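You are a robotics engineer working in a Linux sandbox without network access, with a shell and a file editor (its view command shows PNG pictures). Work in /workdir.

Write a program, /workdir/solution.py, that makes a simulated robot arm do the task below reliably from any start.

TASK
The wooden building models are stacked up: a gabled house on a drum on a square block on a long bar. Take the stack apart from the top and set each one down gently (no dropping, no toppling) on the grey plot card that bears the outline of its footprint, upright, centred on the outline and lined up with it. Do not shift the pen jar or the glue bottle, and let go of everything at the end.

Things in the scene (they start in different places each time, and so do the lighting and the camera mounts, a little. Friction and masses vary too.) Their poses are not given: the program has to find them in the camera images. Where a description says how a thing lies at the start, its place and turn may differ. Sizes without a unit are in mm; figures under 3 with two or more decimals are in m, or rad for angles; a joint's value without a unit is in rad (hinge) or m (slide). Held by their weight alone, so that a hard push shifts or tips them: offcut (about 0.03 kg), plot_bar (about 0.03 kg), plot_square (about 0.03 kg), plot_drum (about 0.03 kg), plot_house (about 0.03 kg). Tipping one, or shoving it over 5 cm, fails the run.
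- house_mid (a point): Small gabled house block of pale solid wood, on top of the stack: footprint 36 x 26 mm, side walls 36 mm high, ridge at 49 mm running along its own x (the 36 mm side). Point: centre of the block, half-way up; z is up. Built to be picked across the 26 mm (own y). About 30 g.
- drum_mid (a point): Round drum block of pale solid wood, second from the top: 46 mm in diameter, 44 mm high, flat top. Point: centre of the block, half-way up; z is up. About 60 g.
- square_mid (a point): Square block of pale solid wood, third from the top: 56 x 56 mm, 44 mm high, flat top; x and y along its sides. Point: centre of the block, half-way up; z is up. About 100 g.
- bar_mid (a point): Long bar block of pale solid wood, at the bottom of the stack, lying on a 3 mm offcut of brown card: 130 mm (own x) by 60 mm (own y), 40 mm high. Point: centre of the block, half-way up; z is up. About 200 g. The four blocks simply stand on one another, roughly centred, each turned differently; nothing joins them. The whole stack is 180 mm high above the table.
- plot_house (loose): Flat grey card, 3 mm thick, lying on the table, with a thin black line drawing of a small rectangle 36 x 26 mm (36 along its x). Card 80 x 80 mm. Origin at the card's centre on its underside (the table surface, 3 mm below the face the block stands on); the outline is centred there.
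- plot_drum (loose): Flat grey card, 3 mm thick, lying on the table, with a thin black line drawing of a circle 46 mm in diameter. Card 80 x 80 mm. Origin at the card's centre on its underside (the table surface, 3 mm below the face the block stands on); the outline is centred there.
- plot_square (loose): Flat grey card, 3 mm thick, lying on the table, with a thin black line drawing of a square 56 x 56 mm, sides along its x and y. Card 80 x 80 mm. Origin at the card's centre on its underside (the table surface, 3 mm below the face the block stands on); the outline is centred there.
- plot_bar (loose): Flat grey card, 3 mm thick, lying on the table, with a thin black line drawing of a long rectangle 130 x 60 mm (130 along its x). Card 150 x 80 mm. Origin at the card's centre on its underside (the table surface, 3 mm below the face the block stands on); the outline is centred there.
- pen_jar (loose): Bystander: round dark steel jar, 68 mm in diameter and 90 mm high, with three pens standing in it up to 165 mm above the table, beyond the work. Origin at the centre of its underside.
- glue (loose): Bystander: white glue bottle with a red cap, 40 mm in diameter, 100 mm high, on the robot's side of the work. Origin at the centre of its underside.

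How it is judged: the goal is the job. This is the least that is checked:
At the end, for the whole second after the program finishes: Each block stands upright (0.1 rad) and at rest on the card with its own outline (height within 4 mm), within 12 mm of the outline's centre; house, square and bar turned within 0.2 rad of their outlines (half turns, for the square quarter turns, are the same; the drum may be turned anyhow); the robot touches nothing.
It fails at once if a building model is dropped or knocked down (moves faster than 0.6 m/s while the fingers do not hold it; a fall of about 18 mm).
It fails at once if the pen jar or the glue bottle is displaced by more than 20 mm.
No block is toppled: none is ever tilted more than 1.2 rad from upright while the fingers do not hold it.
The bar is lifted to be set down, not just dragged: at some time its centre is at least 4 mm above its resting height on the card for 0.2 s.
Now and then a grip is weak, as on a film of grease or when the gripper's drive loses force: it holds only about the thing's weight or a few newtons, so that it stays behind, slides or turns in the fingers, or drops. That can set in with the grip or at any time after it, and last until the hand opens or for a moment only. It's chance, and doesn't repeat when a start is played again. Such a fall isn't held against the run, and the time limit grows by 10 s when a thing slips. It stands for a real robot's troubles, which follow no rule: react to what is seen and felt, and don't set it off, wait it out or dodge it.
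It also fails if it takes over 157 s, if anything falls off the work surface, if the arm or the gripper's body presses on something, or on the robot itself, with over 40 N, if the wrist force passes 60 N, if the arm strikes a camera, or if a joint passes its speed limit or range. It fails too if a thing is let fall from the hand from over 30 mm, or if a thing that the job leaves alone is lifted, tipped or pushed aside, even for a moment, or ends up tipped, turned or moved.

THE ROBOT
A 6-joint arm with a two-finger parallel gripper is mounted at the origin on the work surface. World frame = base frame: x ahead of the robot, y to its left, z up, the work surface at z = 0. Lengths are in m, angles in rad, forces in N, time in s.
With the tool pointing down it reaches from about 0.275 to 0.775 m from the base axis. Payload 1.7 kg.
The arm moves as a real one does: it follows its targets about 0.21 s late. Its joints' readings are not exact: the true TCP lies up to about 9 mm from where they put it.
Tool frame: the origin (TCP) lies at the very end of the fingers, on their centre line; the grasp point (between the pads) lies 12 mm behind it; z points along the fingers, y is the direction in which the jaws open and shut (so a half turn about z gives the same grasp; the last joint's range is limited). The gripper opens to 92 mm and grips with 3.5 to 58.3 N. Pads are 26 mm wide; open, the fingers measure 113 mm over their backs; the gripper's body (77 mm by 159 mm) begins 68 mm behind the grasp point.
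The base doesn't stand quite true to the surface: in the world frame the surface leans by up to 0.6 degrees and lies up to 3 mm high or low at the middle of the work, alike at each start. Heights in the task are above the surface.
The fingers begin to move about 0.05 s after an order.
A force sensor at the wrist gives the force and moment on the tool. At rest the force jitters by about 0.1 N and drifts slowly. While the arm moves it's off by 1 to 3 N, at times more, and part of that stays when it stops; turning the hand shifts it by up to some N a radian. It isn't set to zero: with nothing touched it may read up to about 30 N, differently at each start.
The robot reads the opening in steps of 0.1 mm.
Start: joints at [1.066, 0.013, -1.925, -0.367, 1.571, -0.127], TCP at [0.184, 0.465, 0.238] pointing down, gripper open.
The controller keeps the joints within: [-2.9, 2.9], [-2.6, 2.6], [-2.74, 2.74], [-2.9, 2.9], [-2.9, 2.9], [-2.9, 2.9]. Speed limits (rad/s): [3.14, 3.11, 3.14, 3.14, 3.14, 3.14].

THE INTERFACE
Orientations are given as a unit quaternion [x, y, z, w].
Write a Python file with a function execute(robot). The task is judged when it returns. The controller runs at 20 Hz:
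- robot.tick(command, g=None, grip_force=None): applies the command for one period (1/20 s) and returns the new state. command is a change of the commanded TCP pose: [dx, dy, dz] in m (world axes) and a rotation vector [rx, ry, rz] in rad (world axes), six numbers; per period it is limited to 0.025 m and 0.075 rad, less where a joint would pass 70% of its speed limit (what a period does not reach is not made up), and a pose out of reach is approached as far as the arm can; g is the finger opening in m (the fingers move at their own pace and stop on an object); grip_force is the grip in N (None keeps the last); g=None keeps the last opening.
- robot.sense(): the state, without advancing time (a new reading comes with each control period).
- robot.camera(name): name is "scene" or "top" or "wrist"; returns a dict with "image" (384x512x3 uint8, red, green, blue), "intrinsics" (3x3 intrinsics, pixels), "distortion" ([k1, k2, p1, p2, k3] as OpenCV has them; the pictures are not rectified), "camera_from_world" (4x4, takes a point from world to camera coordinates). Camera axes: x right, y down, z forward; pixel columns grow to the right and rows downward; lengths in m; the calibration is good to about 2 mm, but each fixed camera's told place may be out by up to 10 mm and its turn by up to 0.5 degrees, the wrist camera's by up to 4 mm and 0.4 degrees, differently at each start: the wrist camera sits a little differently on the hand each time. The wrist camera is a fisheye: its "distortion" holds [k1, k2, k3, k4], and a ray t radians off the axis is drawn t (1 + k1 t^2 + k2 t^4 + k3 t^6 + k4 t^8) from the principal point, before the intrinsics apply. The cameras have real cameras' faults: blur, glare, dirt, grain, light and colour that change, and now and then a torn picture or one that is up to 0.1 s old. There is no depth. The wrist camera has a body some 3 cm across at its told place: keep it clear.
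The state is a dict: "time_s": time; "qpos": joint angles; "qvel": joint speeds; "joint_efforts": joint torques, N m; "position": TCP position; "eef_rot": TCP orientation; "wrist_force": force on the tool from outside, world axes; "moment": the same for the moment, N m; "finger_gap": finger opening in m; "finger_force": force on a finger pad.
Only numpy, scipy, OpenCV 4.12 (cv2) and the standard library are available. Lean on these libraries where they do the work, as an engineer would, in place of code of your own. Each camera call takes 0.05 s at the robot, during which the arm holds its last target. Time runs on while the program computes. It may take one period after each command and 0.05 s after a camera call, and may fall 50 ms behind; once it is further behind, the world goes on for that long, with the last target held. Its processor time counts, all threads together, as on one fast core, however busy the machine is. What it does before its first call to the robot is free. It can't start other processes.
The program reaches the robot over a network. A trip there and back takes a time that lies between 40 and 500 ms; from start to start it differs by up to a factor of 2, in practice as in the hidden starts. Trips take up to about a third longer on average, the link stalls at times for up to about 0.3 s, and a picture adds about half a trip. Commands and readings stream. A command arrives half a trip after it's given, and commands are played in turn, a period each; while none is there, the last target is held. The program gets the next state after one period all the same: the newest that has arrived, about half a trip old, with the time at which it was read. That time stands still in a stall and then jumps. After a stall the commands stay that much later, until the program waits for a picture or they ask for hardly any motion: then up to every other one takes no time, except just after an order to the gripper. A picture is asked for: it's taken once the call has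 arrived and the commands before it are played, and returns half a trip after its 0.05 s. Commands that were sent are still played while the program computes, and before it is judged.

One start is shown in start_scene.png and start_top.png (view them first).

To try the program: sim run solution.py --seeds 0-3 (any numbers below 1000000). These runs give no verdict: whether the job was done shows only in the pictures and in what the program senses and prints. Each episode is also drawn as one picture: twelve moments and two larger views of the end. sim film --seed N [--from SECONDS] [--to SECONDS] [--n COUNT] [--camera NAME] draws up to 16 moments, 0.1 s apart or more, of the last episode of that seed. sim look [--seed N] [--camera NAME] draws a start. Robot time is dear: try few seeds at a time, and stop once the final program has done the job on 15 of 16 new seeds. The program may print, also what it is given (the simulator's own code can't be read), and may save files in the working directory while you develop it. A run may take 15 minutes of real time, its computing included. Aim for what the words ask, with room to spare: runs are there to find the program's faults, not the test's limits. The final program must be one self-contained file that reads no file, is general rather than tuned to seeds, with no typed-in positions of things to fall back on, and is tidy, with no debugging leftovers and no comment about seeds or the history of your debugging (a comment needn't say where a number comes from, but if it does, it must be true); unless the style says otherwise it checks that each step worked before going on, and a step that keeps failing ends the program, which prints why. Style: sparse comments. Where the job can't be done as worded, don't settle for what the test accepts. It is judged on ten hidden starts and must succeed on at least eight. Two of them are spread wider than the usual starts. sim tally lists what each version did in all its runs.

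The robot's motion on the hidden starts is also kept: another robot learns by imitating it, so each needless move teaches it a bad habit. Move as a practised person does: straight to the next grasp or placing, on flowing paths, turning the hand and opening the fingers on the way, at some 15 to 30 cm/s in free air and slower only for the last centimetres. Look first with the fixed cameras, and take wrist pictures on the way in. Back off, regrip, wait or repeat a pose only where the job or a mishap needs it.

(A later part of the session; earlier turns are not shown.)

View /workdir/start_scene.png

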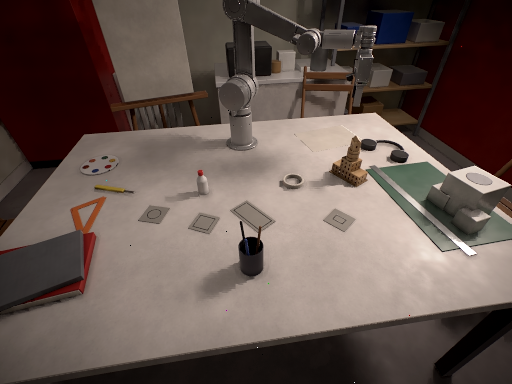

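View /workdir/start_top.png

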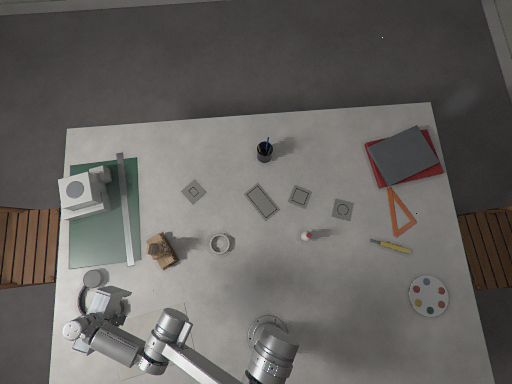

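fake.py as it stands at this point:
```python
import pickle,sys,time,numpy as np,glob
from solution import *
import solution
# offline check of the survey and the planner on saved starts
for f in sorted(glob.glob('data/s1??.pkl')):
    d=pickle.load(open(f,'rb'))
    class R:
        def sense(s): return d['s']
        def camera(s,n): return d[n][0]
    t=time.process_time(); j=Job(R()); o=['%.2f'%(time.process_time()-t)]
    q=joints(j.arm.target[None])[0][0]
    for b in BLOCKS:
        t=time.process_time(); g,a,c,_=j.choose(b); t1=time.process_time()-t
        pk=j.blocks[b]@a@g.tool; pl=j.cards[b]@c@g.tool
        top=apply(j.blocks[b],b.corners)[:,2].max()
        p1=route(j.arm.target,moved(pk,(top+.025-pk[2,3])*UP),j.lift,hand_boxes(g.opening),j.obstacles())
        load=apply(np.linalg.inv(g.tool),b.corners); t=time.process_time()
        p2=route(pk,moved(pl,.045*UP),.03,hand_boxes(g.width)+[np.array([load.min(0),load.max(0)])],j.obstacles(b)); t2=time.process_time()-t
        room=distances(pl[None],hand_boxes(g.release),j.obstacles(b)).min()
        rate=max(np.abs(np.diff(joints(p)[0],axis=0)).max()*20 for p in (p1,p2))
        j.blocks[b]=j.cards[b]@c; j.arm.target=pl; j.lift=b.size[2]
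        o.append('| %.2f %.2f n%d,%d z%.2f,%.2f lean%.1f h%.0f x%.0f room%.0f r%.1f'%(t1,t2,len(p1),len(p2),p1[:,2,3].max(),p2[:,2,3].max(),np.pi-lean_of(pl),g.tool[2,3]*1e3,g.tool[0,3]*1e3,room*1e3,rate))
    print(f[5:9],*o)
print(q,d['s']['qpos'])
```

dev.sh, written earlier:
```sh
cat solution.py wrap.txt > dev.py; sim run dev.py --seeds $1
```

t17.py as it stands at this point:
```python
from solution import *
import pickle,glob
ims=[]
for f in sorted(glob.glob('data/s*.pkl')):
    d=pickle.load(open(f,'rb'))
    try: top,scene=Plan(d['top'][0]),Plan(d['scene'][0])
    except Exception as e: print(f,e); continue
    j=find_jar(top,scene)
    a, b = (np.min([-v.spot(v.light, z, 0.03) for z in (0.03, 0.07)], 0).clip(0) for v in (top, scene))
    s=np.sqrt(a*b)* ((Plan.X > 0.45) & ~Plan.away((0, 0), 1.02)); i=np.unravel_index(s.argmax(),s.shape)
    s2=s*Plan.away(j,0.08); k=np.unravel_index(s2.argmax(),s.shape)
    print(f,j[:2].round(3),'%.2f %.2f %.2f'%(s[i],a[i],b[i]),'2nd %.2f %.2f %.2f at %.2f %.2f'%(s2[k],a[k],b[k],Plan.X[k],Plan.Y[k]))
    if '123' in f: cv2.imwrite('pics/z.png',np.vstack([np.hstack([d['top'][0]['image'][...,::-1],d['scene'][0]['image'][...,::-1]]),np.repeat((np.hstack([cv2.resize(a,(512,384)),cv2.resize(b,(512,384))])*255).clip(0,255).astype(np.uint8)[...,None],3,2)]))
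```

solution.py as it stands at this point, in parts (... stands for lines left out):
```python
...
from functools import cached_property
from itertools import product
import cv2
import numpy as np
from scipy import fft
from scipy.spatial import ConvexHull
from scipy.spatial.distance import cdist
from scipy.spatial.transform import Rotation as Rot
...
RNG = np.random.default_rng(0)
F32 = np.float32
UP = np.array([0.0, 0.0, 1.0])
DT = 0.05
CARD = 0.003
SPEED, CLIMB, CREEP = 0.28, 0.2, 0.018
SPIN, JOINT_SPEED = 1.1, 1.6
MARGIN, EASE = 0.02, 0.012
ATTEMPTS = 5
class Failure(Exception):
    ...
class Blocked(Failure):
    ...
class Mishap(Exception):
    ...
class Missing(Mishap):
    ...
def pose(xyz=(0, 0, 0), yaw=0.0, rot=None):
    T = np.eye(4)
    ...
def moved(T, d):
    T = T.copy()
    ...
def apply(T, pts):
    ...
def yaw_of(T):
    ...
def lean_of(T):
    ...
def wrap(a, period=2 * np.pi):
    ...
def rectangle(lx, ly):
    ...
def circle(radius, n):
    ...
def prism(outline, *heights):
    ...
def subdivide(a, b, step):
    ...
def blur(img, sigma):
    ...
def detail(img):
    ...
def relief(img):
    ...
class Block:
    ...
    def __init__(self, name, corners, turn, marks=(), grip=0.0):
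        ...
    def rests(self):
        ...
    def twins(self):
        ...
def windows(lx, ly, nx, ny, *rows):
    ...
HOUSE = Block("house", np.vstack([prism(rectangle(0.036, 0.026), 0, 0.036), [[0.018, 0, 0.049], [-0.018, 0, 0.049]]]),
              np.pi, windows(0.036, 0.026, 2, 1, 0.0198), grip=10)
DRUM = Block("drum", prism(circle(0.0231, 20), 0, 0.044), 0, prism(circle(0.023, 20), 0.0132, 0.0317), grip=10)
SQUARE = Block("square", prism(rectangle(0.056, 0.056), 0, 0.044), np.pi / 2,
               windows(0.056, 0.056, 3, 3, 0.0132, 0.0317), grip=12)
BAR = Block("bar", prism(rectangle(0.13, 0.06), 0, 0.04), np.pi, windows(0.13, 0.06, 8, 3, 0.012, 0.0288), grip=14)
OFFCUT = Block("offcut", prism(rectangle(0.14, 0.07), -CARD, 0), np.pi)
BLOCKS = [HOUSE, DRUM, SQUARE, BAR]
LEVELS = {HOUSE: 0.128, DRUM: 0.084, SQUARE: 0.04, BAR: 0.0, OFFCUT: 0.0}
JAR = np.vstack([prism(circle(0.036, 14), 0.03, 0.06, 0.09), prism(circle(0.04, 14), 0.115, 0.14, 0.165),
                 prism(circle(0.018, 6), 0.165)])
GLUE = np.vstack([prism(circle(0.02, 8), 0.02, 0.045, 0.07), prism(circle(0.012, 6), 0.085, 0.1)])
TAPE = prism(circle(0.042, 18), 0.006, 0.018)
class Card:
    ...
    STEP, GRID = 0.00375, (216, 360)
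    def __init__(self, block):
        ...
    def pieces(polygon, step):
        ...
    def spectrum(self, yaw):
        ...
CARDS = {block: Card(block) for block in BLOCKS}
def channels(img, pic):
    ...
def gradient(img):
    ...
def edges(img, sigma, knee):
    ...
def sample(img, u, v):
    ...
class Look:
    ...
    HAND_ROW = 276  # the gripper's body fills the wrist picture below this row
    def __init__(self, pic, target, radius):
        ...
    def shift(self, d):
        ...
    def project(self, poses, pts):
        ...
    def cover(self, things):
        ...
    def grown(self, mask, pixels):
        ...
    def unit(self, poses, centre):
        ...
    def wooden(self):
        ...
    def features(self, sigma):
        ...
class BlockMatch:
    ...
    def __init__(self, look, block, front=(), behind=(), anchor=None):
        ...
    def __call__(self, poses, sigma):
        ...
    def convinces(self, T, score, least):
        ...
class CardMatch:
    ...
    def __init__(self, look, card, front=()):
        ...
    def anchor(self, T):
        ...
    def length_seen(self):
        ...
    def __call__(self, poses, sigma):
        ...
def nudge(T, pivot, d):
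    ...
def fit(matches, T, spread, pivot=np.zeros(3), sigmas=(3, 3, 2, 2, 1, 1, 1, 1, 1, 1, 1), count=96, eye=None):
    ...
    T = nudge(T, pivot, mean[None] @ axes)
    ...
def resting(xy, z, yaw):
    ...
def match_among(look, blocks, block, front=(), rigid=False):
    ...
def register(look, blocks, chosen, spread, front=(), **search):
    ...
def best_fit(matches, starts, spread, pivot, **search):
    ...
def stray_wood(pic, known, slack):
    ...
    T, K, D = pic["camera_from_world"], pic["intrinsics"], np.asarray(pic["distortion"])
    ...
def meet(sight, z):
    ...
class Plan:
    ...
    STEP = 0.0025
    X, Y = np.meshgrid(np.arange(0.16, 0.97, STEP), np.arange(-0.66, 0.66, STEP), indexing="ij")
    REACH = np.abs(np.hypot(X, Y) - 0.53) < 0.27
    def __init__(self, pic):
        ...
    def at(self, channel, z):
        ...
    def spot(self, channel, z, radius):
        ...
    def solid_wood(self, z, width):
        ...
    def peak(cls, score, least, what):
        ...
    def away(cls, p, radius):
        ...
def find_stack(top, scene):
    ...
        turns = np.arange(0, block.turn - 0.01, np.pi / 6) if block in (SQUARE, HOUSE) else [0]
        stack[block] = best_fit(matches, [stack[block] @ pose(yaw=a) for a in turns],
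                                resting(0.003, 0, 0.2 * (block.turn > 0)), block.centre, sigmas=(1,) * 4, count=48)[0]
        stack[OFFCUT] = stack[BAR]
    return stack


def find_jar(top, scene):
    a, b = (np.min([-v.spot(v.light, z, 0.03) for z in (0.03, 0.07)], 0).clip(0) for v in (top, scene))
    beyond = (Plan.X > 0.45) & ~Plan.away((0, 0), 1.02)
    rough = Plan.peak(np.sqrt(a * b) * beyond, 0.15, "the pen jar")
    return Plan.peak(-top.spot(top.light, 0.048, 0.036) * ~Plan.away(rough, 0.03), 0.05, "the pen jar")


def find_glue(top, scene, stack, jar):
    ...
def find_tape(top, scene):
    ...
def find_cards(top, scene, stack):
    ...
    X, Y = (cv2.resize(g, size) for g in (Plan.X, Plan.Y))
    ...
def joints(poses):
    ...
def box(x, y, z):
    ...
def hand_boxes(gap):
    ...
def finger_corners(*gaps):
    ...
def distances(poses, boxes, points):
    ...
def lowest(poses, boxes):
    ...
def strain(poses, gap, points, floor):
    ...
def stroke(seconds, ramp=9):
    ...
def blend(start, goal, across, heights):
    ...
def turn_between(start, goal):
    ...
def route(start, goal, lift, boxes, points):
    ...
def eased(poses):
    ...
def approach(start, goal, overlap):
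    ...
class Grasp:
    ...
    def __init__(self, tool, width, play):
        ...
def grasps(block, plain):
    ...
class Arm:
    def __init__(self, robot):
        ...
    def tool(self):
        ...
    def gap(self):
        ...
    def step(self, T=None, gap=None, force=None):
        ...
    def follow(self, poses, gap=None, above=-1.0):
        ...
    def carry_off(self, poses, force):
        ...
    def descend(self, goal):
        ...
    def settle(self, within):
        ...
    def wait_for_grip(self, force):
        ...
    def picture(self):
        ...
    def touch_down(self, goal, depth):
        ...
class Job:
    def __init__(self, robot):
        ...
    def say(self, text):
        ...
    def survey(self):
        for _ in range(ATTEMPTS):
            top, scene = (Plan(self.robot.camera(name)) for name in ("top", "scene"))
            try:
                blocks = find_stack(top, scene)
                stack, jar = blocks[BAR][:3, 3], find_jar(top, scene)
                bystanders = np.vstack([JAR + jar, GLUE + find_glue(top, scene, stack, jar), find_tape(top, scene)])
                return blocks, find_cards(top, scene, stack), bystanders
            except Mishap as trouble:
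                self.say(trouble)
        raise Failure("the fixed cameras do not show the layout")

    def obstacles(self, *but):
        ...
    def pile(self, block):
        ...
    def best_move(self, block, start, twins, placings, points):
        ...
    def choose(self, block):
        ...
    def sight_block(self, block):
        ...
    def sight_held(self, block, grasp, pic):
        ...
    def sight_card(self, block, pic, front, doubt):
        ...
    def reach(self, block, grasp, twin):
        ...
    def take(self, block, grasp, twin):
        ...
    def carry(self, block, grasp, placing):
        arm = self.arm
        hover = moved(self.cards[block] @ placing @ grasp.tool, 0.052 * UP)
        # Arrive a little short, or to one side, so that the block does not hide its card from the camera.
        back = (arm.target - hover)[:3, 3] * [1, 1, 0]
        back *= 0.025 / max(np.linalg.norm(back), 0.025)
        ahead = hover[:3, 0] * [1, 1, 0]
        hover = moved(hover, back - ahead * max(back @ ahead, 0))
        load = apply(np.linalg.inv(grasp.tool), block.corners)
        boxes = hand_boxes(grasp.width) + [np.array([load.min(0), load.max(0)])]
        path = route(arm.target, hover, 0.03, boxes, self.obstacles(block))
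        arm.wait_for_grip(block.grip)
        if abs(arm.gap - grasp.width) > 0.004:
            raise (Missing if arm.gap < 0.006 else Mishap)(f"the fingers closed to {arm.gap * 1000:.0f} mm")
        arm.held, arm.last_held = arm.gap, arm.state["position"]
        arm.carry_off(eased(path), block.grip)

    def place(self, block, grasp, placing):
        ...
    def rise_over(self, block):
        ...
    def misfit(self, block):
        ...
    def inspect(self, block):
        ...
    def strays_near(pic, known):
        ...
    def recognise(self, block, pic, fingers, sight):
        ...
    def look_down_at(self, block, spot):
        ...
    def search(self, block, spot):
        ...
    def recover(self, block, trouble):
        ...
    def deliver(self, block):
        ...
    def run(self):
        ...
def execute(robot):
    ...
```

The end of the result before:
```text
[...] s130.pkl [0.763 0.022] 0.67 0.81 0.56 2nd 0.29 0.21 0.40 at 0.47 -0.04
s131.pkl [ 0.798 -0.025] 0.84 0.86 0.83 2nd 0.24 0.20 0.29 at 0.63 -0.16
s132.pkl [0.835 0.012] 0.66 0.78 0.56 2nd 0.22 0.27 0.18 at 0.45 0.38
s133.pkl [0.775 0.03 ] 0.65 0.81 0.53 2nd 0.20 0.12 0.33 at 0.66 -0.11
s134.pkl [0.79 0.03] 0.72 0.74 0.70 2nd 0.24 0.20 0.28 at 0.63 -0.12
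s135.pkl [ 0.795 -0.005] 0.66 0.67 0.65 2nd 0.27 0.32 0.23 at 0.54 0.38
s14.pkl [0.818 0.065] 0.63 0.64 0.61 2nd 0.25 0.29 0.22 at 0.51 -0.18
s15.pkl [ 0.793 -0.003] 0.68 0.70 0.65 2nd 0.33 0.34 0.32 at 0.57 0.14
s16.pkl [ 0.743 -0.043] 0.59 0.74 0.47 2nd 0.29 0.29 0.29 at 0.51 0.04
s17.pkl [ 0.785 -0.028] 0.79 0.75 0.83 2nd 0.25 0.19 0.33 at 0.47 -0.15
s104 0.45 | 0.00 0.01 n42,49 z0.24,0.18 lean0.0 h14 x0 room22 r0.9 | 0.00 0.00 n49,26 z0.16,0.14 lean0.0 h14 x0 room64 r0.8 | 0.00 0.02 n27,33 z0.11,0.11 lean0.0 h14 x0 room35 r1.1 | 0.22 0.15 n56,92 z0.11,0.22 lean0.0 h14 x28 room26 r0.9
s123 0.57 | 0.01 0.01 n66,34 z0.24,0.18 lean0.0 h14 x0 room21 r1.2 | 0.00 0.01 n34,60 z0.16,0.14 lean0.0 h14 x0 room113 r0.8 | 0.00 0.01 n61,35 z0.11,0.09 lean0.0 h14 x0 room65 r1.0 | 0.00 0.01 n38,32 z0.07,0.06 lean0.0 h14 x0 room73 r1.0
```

```bash
cd /workdir && cat > t18.py <<'E'
from solution import *
import pickle,sys
d=pickle.load(open('data/s123.pkl','rb'))
top,scene=Plan(d['top'][0]),Plan(d['scene'][0])
a, b = (np.min([-v.spot(v.light, z, 0.03) for z in (0.03, 0.07)], 0).clip(0) for v in (top, scene))
m=~Plan.away((0.79,0.015),0.08)
for x in (a,b):
    i=np.unravel_index((x*m).argmax(),x.shape); print(x[i],Plan.X[i],Plan.Y[i])
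T=d['top'][0]['image']; S=d['scene'][0]['image']
print(T[140:150,250:258].mean((0,1)),T[140:150,270:280].mean((0,1)),S[262:275,262:278].mean((0,1)),S[262:275,300:320].mean((0,1)))
cv2.imwrite('pics/z.png',np.hstack([cv2.resize(T[110:180,220:290],(490,490)),cv2.resize(S[215:295,230:310],(490,490))])[...,::-1])
E
python3 t18.py
```

View /workdir/pics/z.png

```text
0.31616384 0.7900000000000006 0.019999999999985474
0.30821344 0.7375000000000006 0.012499999999985634
[77.725  83.4625 79.7875] [126.8  135.35 128.29] [126.96634615 124.63942308 121.73076923] [253.05384615 247.47692308 241.83846154]
```

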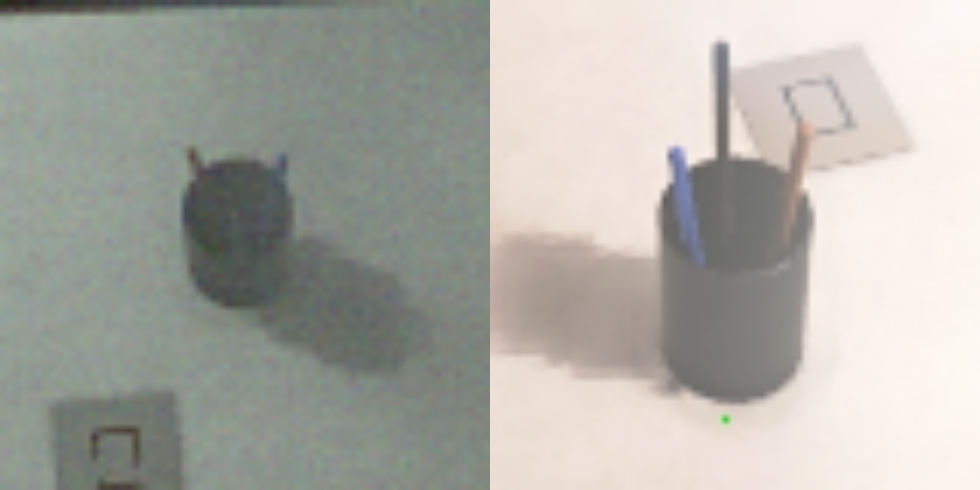

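```bash
cd /workdir && python3 - <<'E'
s=open('solution.py').read()
s=s.replace('''def find_jar(top, scene):''','''def find_jar(top, scene, taken):''')
s=s.replace('''    beyond = (Plan.X > 0.45) & ~Plan.away((0, 0), 1.02)
    rough = Plan.peak(np.sqrt(a * b) * beyond, 0.15, "the pen jar")
''','''    free = np.all([Plan.away(p, 0.06) for p in taken], 0) & ~Plan.away((0, 0), 1.02)
    rough = Plan.peak(np.sqrt(a * b) * free * (Plan.X > 0.45) * (np.abs(Plan.Y) < 0.48), 0.12, "the pen jar")
''')
s=s.replace('''                stack, jar = blocks[BAR][:3, 3], find_jar(top, scene)
                bystanders = np.vstack([JAR + jar, GLUE + find_glue(top, scene, stack, jar), find_tape(top, scene)])
                return blocks, find_cards(top, scene, stack), bystanders
''','''                stack = blocks[BAR][:3, 3]
                cards = find_cards(top, scene, stack)
                jar = find_jar(top, scene, [stack] + [T[:3, 3] for T in cards.values()])
                bystanders = np.vstack([JAR + jar, GLUE + find_glue(top, scene, stack, jar), find_tape(top, scene)])
                return blocks, cards, bystanders
''')
open('solution.py','w').write(s)
E
cat > t17.py <<'E'
from solution import *
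import pickle,glob
for f in sorted(glob.glob('data/s*.pkl')):
    d=pickle.load(open(f,'rb'))
    top,scene=Plan(d['top'][0]),Plan(d['scene'][0])
    st=find_stack(top,scene)[BAR][:3,3]; cards=find_cards(top,scene,st); taken=[st]+[T[:3,3] for T in cards.values()]
    j=find_jar(top,scene,taken)
    a, b = (np.min([-v.spot(v.light, z, 0.03) for z in (0.03, 0.07)], 0).clip(0) for v in (top, scene))
    s=np.sqrt(a*b)*np.all([Plan.away(p, 0.06) for p in taken], 0)* ~Plan.away((0, 0), 1.02)* (Plan.X > 0.45) * (np.abs(Plan.Y) < 0.48)
    s2=s*Plan.away(j,0.1); k=np.unravel_index(s2.argmax(),s.shape)
    print(f[5:9],j[:2].round(3),'%.2f 2nd %.2f at %.2f %.2f  nearest %.2f'%(s.max(),s2[k],Plan.X[k],Plan.Y[k],min(np.linalg.norm((j-p)[:2]) for p in taken)))
E
python3 t17.py; awk 'length>120' solution.py
```

```text
s00. [ 0.855 -0.015] 0.59 2nd 0.18 at 0.64 0.05  nearest 0.27
s01. [ 0.743 -0.01 ] 0.53 2nd 0.08 at 0.97 -0.32  nearest 0.12
s02. [ 0.835 -0.   ] 0.68 2nd 0.13 at 0.58 0.16  nearest 0.28
s03. [ 0.793 -0.023] 0.70 2nd 0.19 at 0.64 -0.19  nearest 0.17
s04. [0.773 0.05 ] 0.61 2nd 0.18 at 0.49 -0.29  nearest 0.26
s05. [0.743 0.032] 0.65 2nd 0.20 at 0.51 0.40  nearest 0.25
s06. [ 0.815 -0.   ] 0.72 2nd 0.14 at 0.95 -0.10  nearest 0.25
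s07. [0.78  0.002] 0.77 2nd 0.17 at 0.48 0.06  nearest 0.25
s08. [0.745 0.025] 0.66 2nd 0.13 at 0.58 0.05  nearest 0.23
s09. [ 0.783 -0.015] 0.73 2nd 0.18 at 0.54 -0.01  nearest 0.19
s10. [ 0.753 -0.005] 0.68 2nd 0.16 at 0.54 -0.24  nearest 0.26
s100 [0.823 0.01 ] 0.74 2nd 0.11 at 0.97 0.26  nearest 0.23
s101 [ 0.798 -0.03 ] 0.72 2nd 0.08 at 0.45 0.48  nearest 0.20
s102 [0.75  0.005] 0.74 2nd 0.26 at 0.56 0.19  nearest 0.13
s103 [0.743 0.025] 0.54 2nd 0.14 at 0.45 -0.06  nearest 0.26
s104 [0.618 0.035] 0.66 2nd 0.16 at 0.51 0.21  nearest 0.13
s105 [ 0.785 -0.003] 0.57 2nd 0.25 at 0.50 -0.04  nearest 0.21
s106 [ 0.783 -0.043] 0.73 2nd 0.16 at 0.95 0.36  nearest 0.23
s107 [ 0.795 -0.013] 0.75 2nd 0.12 at 0.96 0.29  nearest 0.20
s108 [ 0.765 -0.033] 0.62 2nd 0.09 at 0.58 0.16  nearest 0.25
s109 [ 0.8   -0.023] 0.53 2nd 0.18 at 0.61 -0.12  nearest 0.17
s11. [ 0.79  -0.063] 0.56 2nd 0.08 at 0.62 -0.29  nearest 0.23
s110 [ 0.75  -0.023] 0.65 2nd 0.19 at 0.52 -0.21  nearest 0.19
s111 [0.753 0.032] 0.83 2nd 0.10 at 0.53 -0.45  nearest 0.19
s112 [0.783 0.03 ] 0.64 2nd 0.13 at 0.52 -0.33  nearest 0.24
s113 [ 0.795 -0.02 ] 0.68 2nd 0.14 at 0.57 -0.05  nearest 0.26
s114 [ 0.828 -0.075] 0.61 2nd 0.12 at 0.64 -0.05  nearest 0.24
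s115 [ 0.8   -0.053] 0.61 2nd 0.15 at 0.51 0.39  nearest 0.16
s116 [0.77  0.007] 0.46 2nd 0.13 at 0.57 -0.29  nearest 0.20
s117 [0.808 0.03 ] 0.68 2nd 0.26 at 0.51 0.02  nearest 0.19
s118 [ 0.81  -0.025] 0.55 2nd 0.17 at 0.62 0.16  nearest 0.17
s119 [0.763 0.005] 0.57 2nd 0.25 at 0.55 -0.01  nearest 0.25
s12. [0.75 0.02] 0.66 2nd 0.19 at 0.52 0.03  nearest 0.16
s120 [ 0.808 -0.035] 0.72 2nd 0.25 at 0.52 0.32  nearest 0.17
s121 [ 0.76  -0.038] 0.62 2nd 0.09 at 0.50 -0.43  nearest 0.35
s122 [ 0.788 -0.078] 0.61 2nd 0.11 at 0.45 0.04  nearest 0.19
s123 [0.79  0.015] 0.28 2nd 0.12 at 0.59 -0.22  nearest 0.16
s124 [0.808 0.002] 0.63 2nd 0.13 at 0.52 0.31  nearest 0.18
s125 [ 0.788 -0.015] 0.54 2nd 0.09 at 0.56 0.16  nearest 0.27
s126 [ 0.79 -0.01] 0.67 2nd 0.11 at 0.58 -0.07  nearest 0.24
s127 [ 0.79  -0.003] 0.45 2nd 0.20 at 0.45 -0.11  nearest 0.30
s128 [ 0.79  -0.028] 0.65 2nd 0.20 at 0.60 -0.20  nearest 0.17
s129 [ 0.785 -0.073] 0.62 2nd 0.14 at 0.45 -0.16  nearest 0.20
s13. [ 0.918 -0.098] 0.57 2nd 0.09 at 0.57 -0.27  nearest 0.25
s130 [0.763 0.022] 0.67 2nd 0.13 at 0.53 -0.07  nearest 0.28
s131 [ 0.798 -0.025] 0.84 2nd 0.19 at 0.59 -0.16  nearest 0.19
s132 [0.835 0.012] 0.66 2nd 0.08 at 0.97 -0.30  nearest 0.27
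s133 [0.775 0.03 ] 0.65 2nd 0.19 at 0.65 -0.11  nearest 0.14
s134 [0.79 0.03] 0.72 2nd 0.11 at 0.58 0.10  nearest 0.21
s135 [ 0.795 -0.005] 0.66 2nd 0.13 at 0.97 -0.15  nearest 0.28
s14. [0.818 0.065] 0.63 2nd 0.22 at 0.48 -0.17  nearest 0.23
s15. [ 0.793 -0.003] 0.68 2nd 0.21 at 0.52 0.15  nearest 0.25
s16. [ 0.743 -0.043] 0.59 2nd 0.10 at 0.56 0.03  nearest 0.26
s17. [ 0.785 -0.028] 0.79 2nd 0.17 at 0.50 -0.17  nearest 0.19
```

```bash
cd /workdir && md5sum solution.py && sim run solution.py --seeds 200-203
```

```text
eb93ad1a27c9d7e3d6bfdd0b7c612fc7  solution.py
seed 200: ran (34.73 s, 0.49 s of it while the program computed)
  peaks (forces smoothed over 0.04 s; joint_speed as a share of its limit): {'wrist_N': 21.25, 'joint_speed': 0.23}
  printed:
      8.8 s  the house stands 0.5 mm and 0.04 rad off its outline
     15.5 s  the drum stands 0.8 mm and 0.00 rad off its outline
     23.0 s  the square stands 0.5 mm and 0.01 rad off its outline
     30.5 s  no clear wrist view of the bar over its card; lowering it by feel
     32.4 s  the bar stands 2.2 mm and 0.00 rad off its outline
seed 201: ran (33.16 s, 0.22 s of it while the program computed)
  peaks (forces smoothed over 0.04 s; joint_speed as a share of its limit): {'wrist_N': 16.36, 'joint_speed': 0.26}
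  printed:
      9.4 s  the house stands 0.6 mm and 0.00 rad off its outline
     16.8 s  the drum stands 1.0 mm and 0.00 rad off its outline
     23.5 s  the square stands 2.3 mm and 0.01 rad off its outline
     30.9 s  the bar stands 0.6 mm and 0.01 rad off its outline
seed 202: ran (30.69 s, 0.18 s of it while the program computed)
  peaks (forces smoothed over 0.04 s; joint_speed as a share of its limit): {'wrist_N': 11.5, 'joint_speed': 0.36}
  printed:
      8.9 s  the house stands 0.6 mm and 0.02 rad off its outline
     15.8 s  the drum stands 2.1 mm and 0.00 rad off its outline
     22.1 s  the square stands 0.9 mm and 0.01 rad off its outline
     28.5 s  the bar stands 3.4 mm and 0.00 rad off its outline
seed 203: ran (33.9 s, 0.33 s of it while the program computed)
  peaks (forces smoothed over 0.04 s; joint_speed as a share of its limit): {'wrist_N': 17.06, 'joint_speed': 0.37}
  printed:
      3.5 s  house: it is turned otherwise than it seemed
     10.7 s  the house stands 0.9 mm and 0.04 rad off its outline
     18.6 s  the drum stands 0.4 mm and 0.00 rad off its outline
     26.0 s  the square stands 0.8 mm and 0.01 rad off its outline
     31.7 s  the bar stands 0.6 mm and 0.00 rad off its outline
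seed 200 drawn, picture: /workdir/pics/film_88_200.png
seed 201 drawn, picture: /workdir/pics/film_88_201.png
seed 202 drawn, picture: /workdir/pics/film_88_202.png
seed 203 drawn, picture: /workdir/pics/film_88_203.png
4 run
```

View /workdir/pics/film_88_200.png

View /workdir/pics/film_88_203.png

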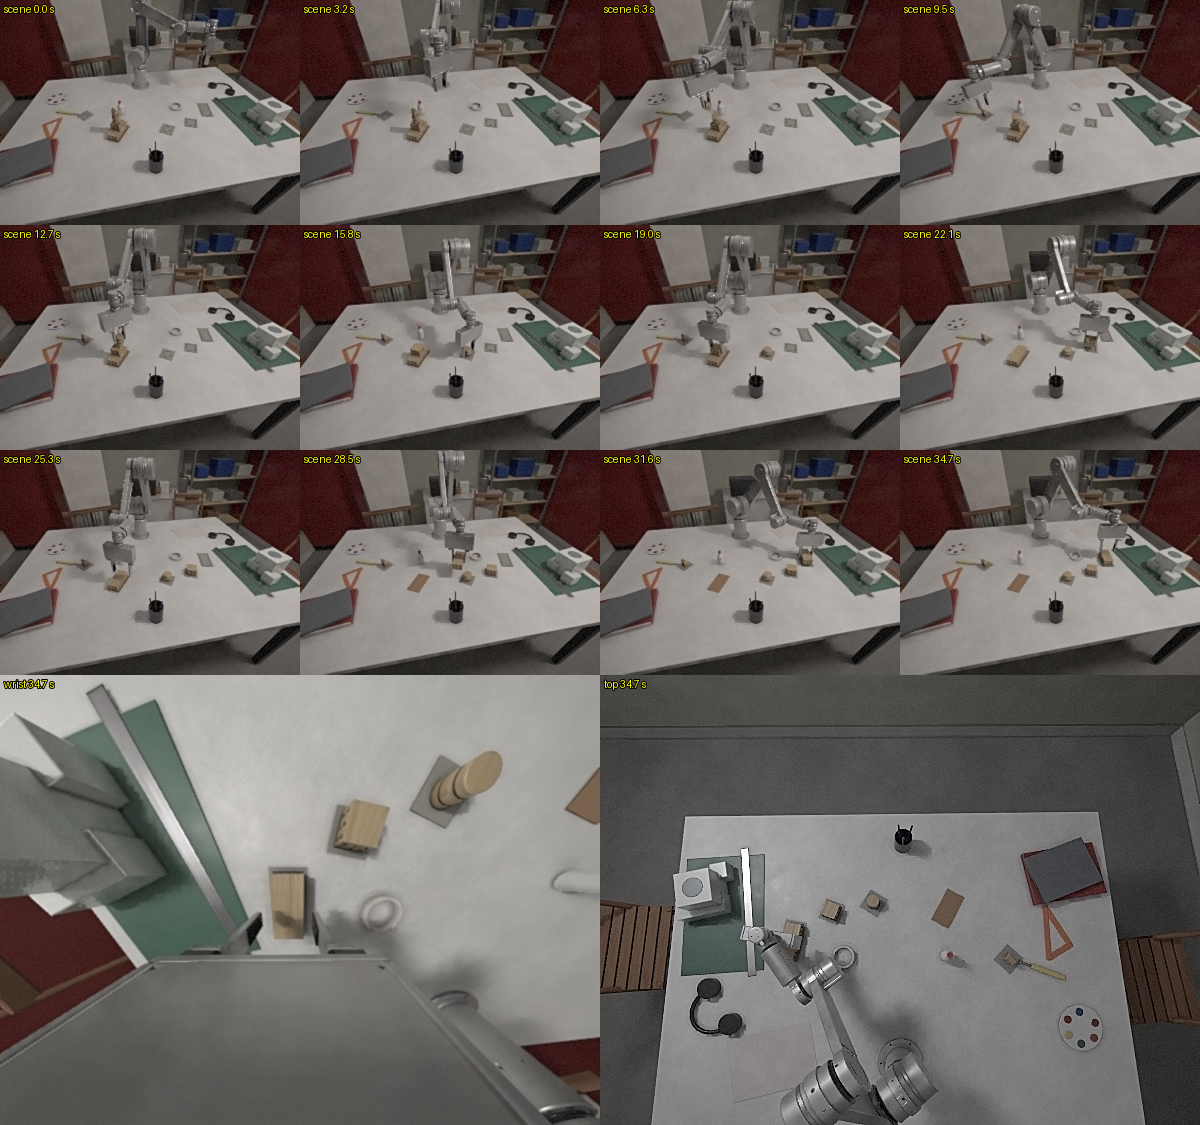

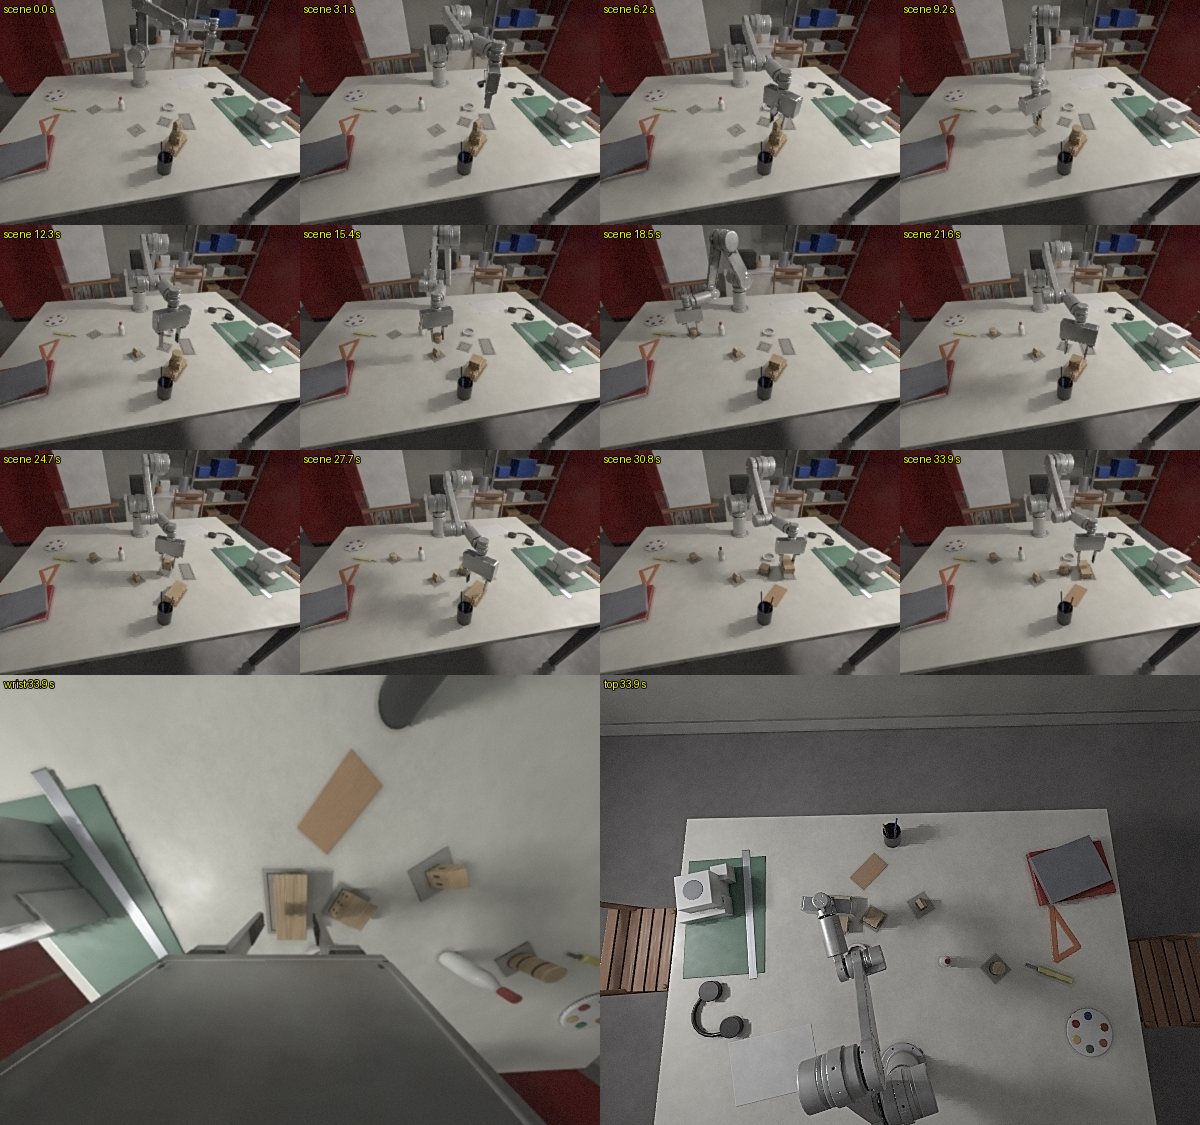

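```bash
cd /workdir && sim film --seed 200 --from 29 --to 33.5 --n 6 --camera wrist; cat dev.sh wrap.txt
```

```text
picture: /workdir/pics/part_1_200.png
cat solution.py wrap.txt > dev.py; sim run dev.py --seeds $1


import pickle, time as _t
class _Rec:
    def __init__(s, r): s.r=r; s.log=[]; s.pics=[]; s.key='%08d'%int(abs(r.sense()['wrist_force'][0])*1e6); print('key',s.key); s.f=open('data/r%s.pkl'%s.key,'wb')
    def put(s,x): pickle.dump(x,s.f); s.f.flush()
    def sense(s): return s.r.sense()
    def tick(s,c,g=None,f=None):
        st=s.r.tick(c,g,f); s.put(('t',np.array(c),g,st)); return st
    def camera(s,n):
        p=s.r.camera(n); s.put(('p',n,p,s.r.sense())); return p
_execute=execute; _fit=fit
def execute(robot):
    global fit
    r=_Rec(robot)
    def fit(matches,T,*a,**k):
        out=_fit(matches,T,*a,**k); m=matches[0]
        if hasattr(m,'look') and m.look.range<0.5 and (k.get('count',a[3] if len(a)>3 else 0)==64):
            L=m.look; r.put(('f',L.image,L.P,L.eye,m.block.name if hasattr(m,'block') else [b.name for b in BLOCKS if CARDS[b] is m.card],T,out[0],r.sense()['time_s']))
        return out
    _execute(r)
```

View /workdir/pics/part_1_200.png

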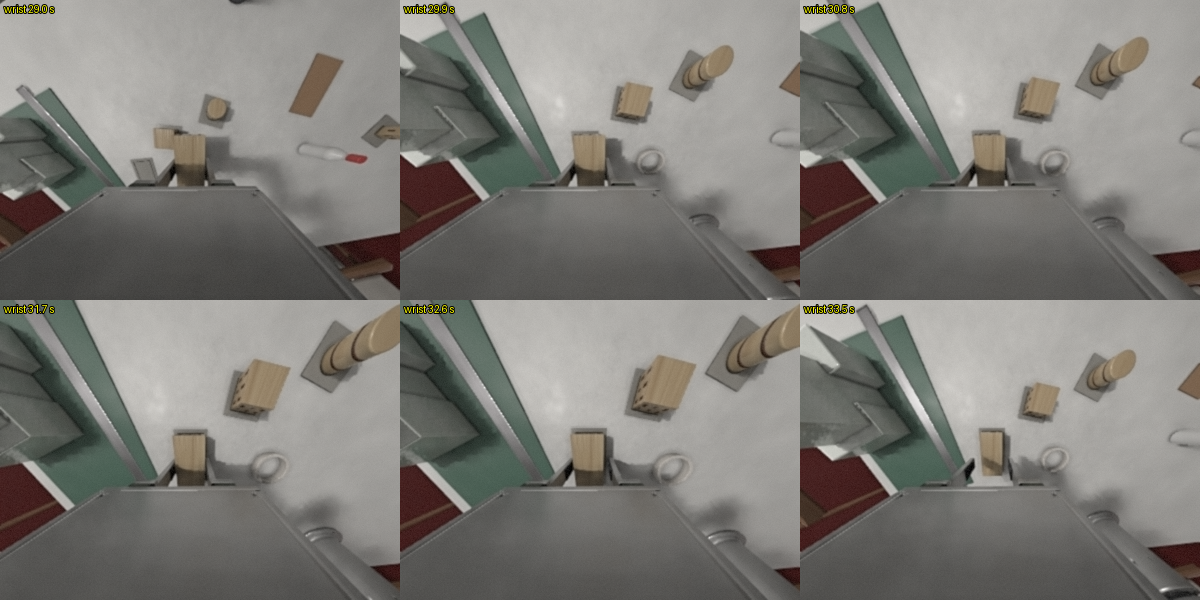

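```bash
cd /workdir && python3 - <<'E'
s=open('solution.py').read()
old="        hover = moved(hover, back - ahead * max(back @ ahead, 0))\n"
assert old in s
s=s.replace(old,"        hover = moved(hover, back - ahead * max(back @ ahead + 0.02 * (block is BAR), 0))\n")
open('solution.py','w').write(s)
E
python3 fake.py | awk '{print $1, $(NF-6),$(NF-5),$(NF-4),$(NF-3),$(NF-2),$(NF-1),$NF}' | head -40; md5sum solution.py; sim run solution.py --seeds 200; sim run solution.py --seeds 204-206
```

```text
s100 n29,53 z0.07,0.08 lean0.0 h14 x0 room72 r1.4
s101 n59,43 z0.07,0.06 lean0.0 h14 x0 room78 r1.0
s102 n53,77 z0.07,0.22 lean0.0 h14 x-28 room32 r1.2
s103 n27,34 z0.07,0.15 lean0.0 h14 x0 room60 r0.9
s104 n56,92 z0.11,0.22 lean0.0 h14 x28 room26 r0.9
s105 n45,39 z0.13,0.06 lean0.0 h14 x0 room47 r0.8
s106 n56,27 z0.13,0.06 lean0.0 h14 x0 room97 r0.8
s107 n43,32 z0.07,0.06 lean0.0 h14 x0 room39 r1.0
s108 n62,50 z0.13,0.15 lean0.0 h14 x0 room70 r0.9
s109 n36,48 z0.07,0.08 lean0.0 h14 x0 room30 r0.9
s110 n51,29 z0.07,0.06 lean0.0 h14 x0 room53 r0.9
s111 n43,39 z0.07,0.06 lean0.0 h14 x0 room165 r1.1
s112 n35,49 z0.07,0.15 lean0.0 h14 x0 room108 r0.9
s113 n28,42 z0.07,0.08 lean0.0 h14 x0 room109 r0.8
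s114 n28,29 z0.07,0.06 lean0.0 h14 x0 room69 r0.5
s115 n76,45 z0.13,0.08 lean0.0 h14 x0 room103 r0.8
s116 n45,52 z0.07,0.08 lean0.0 h14 x0 room78 r1.4
s117 n50,25 z0.07,0.06 lean0.0 h14 x0 room57 r1.4
s118 n36,52 z0.07,0.08 lean0.0 h14 x0 room78 r1.3
s119 n28,35 z0.07,0.06 lean0.0 h14 x0 room110 r0.9
s120 n41,52 z0.07,0.08 lean0.0 h14 x0 room49 r0.6
s121 n58,23 z0.07,0.06 lean0.0 h14 x0 room217 r1.2
s122 n29,34 z0.07,0.06 lean0.0 h14 x0 room38 r0.9
s123 n38,32 z0.07,0.06 lean0.0 h14 x0 room73 r1.0
s124 n28,51 z0.07,0.08 lean0.0 h14 x0 room97 r0.8
s125 n34,44 z0.07,0.08 lean0.0 h14 x0 room80 r1.5
s126 n46,35 z0.07,0.06 lean0.0 h14 x0 room138 r0.6
s127 n40,31 z0.07,0.06 lean0.0 h14 x0 room116 r0.6
s128 n40,29 z0.07,0.06 lean0.0 h14 x0 room87 r1.5
s129 n32,39 z0.07,0.06 lean0.0 h14 x28 room54 r1.2
s130 n35,41 z0.07,0.13 lean0.0 h14 x0 room108 r0.9
s131 n31,26 z0.07,0.06 lean0.0 h14 x0 room73 r1.4
s132 n53,42 z0.07,0.08 lean0.0 h14 x0 room53 r0.6
s133 n37,72 z0.11,0.22 lean0.0 h14 x0 room191 r0.6
s134 n34,31 z0.07,0.08 lean0.0 h14 x0 room65 r1.1
s135 n69,58 z0.07,0.08 lean0.0 h14 x0 room72 r0.7
[ [ 1.06620105 0.01329648 -1.92600383 -0.36720272 1.57080147 -0.12680124]
43fa322dd01f5dd2845dfb29e22f2ba7  solution.py
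seed 200: ran (37.0 s, 0.23 s of it while the program computed)
  peaks (forces smoothed over 0.04 s; joint_speed as a share of its limit): {'wrist_N': 15.29, 'joint_speed': 0.23}
  printed:
      8.7 s  the house stands 0.4 mm and 0.04 rad off its outline
     15.5 s  the drum stands 0.4 mm and 0.00 rad off its outline
     23.0 s  the square stands 0.4 mm and 0.01 rad off its outline
     27.9 s  bar: it slipped out of the fingers
     34.7 s  the bar stands 2.3 mm and 0.02 rad off its outline
seed 200 drawn, picture: /workdir/pics/film_89_200.png
1 run
seed 204: ran (30.85 s, 0.13 s of it while the program computed)
  peaks (forces smoothed over 0.04 s; joint_speed as a share of its limit): {'wrist_N': 11.59, 'joint_speed': 0.35}
  printed:
      8.7 s  the house stands 1.3 mm and 0.01 rad off its outline
     15.8 s  the drum stands 0.8 mm and 0.00 rad off its outline
     22.6 s  the square stands 0.2 mm and 0.00 rad off its outline
     28.6 s  the bar stands 1.9 mm and 0.01 rad off its outline
seed 205: ran (34.14 s, 0.07 s of it while the program computed)
  peaks (forces smoothed over 0.04 s; joint_speed as a share of its limit): {'wrist_N': 18.61, 'joint_speed': 0.31}
  printed:
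      8.8 s  the house stands 0.7 mm and 0.00 rad off its outline
     16.7 s  the drum stands 1.2 mm and 0.00 rad off its outline
     25.0 s  the square stands 1.4 mm and 0.01 rad off its outline
     31.9 s  the bar stands 0.8 mm and 0.01 rad off its outline
seed 206: ran (36.2 s, 0.2 s of it while the program computed)
  peaks (forces smoothed over 0.04 s; joint_speed as a share of its limit): {'wrist_N': 13.54, 'joint_speed': 0.28}
  printed:
      8.0 s  the house stands 0.5 mm and 0.01 rad off its outline
     16.4 s  the drum stands 0.1 mm and 0.00 rad off its outline
     24.3 s  the square stands 0.9 mm and 0.01 rad off its outline
     33.9 s  the bar stands 2.7 mm and 0.00 rad off its outline
seed 204 drawn, picture: /workdir/pics/film_92_204.png
seed 205 drawn, picture: /workdir/pics/film_92_205.png
seed 206 drawn, picture: /workdir/pics/film_92_206.png
3 run
```

```bash
cd /workdir && sim film --seed 200 --from 26 --to 35 --n 16 --camera wrist
```

View /workdir/pics/film_92_206.png

```text
picture: /workdir/pics/part_2_200.png
```

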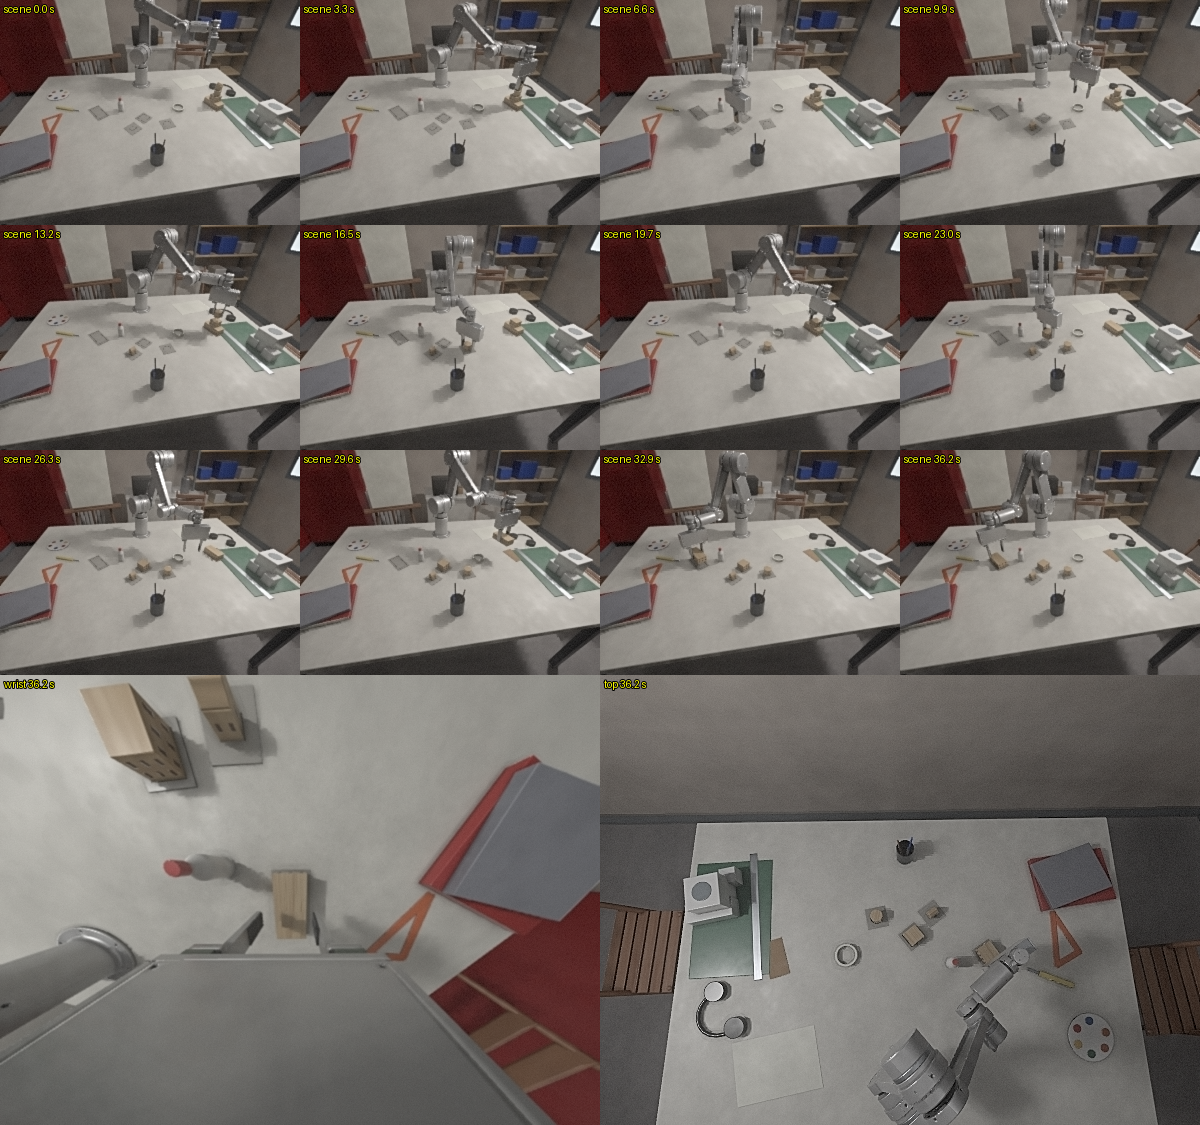

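View /workdir/pics/part_2_200.png

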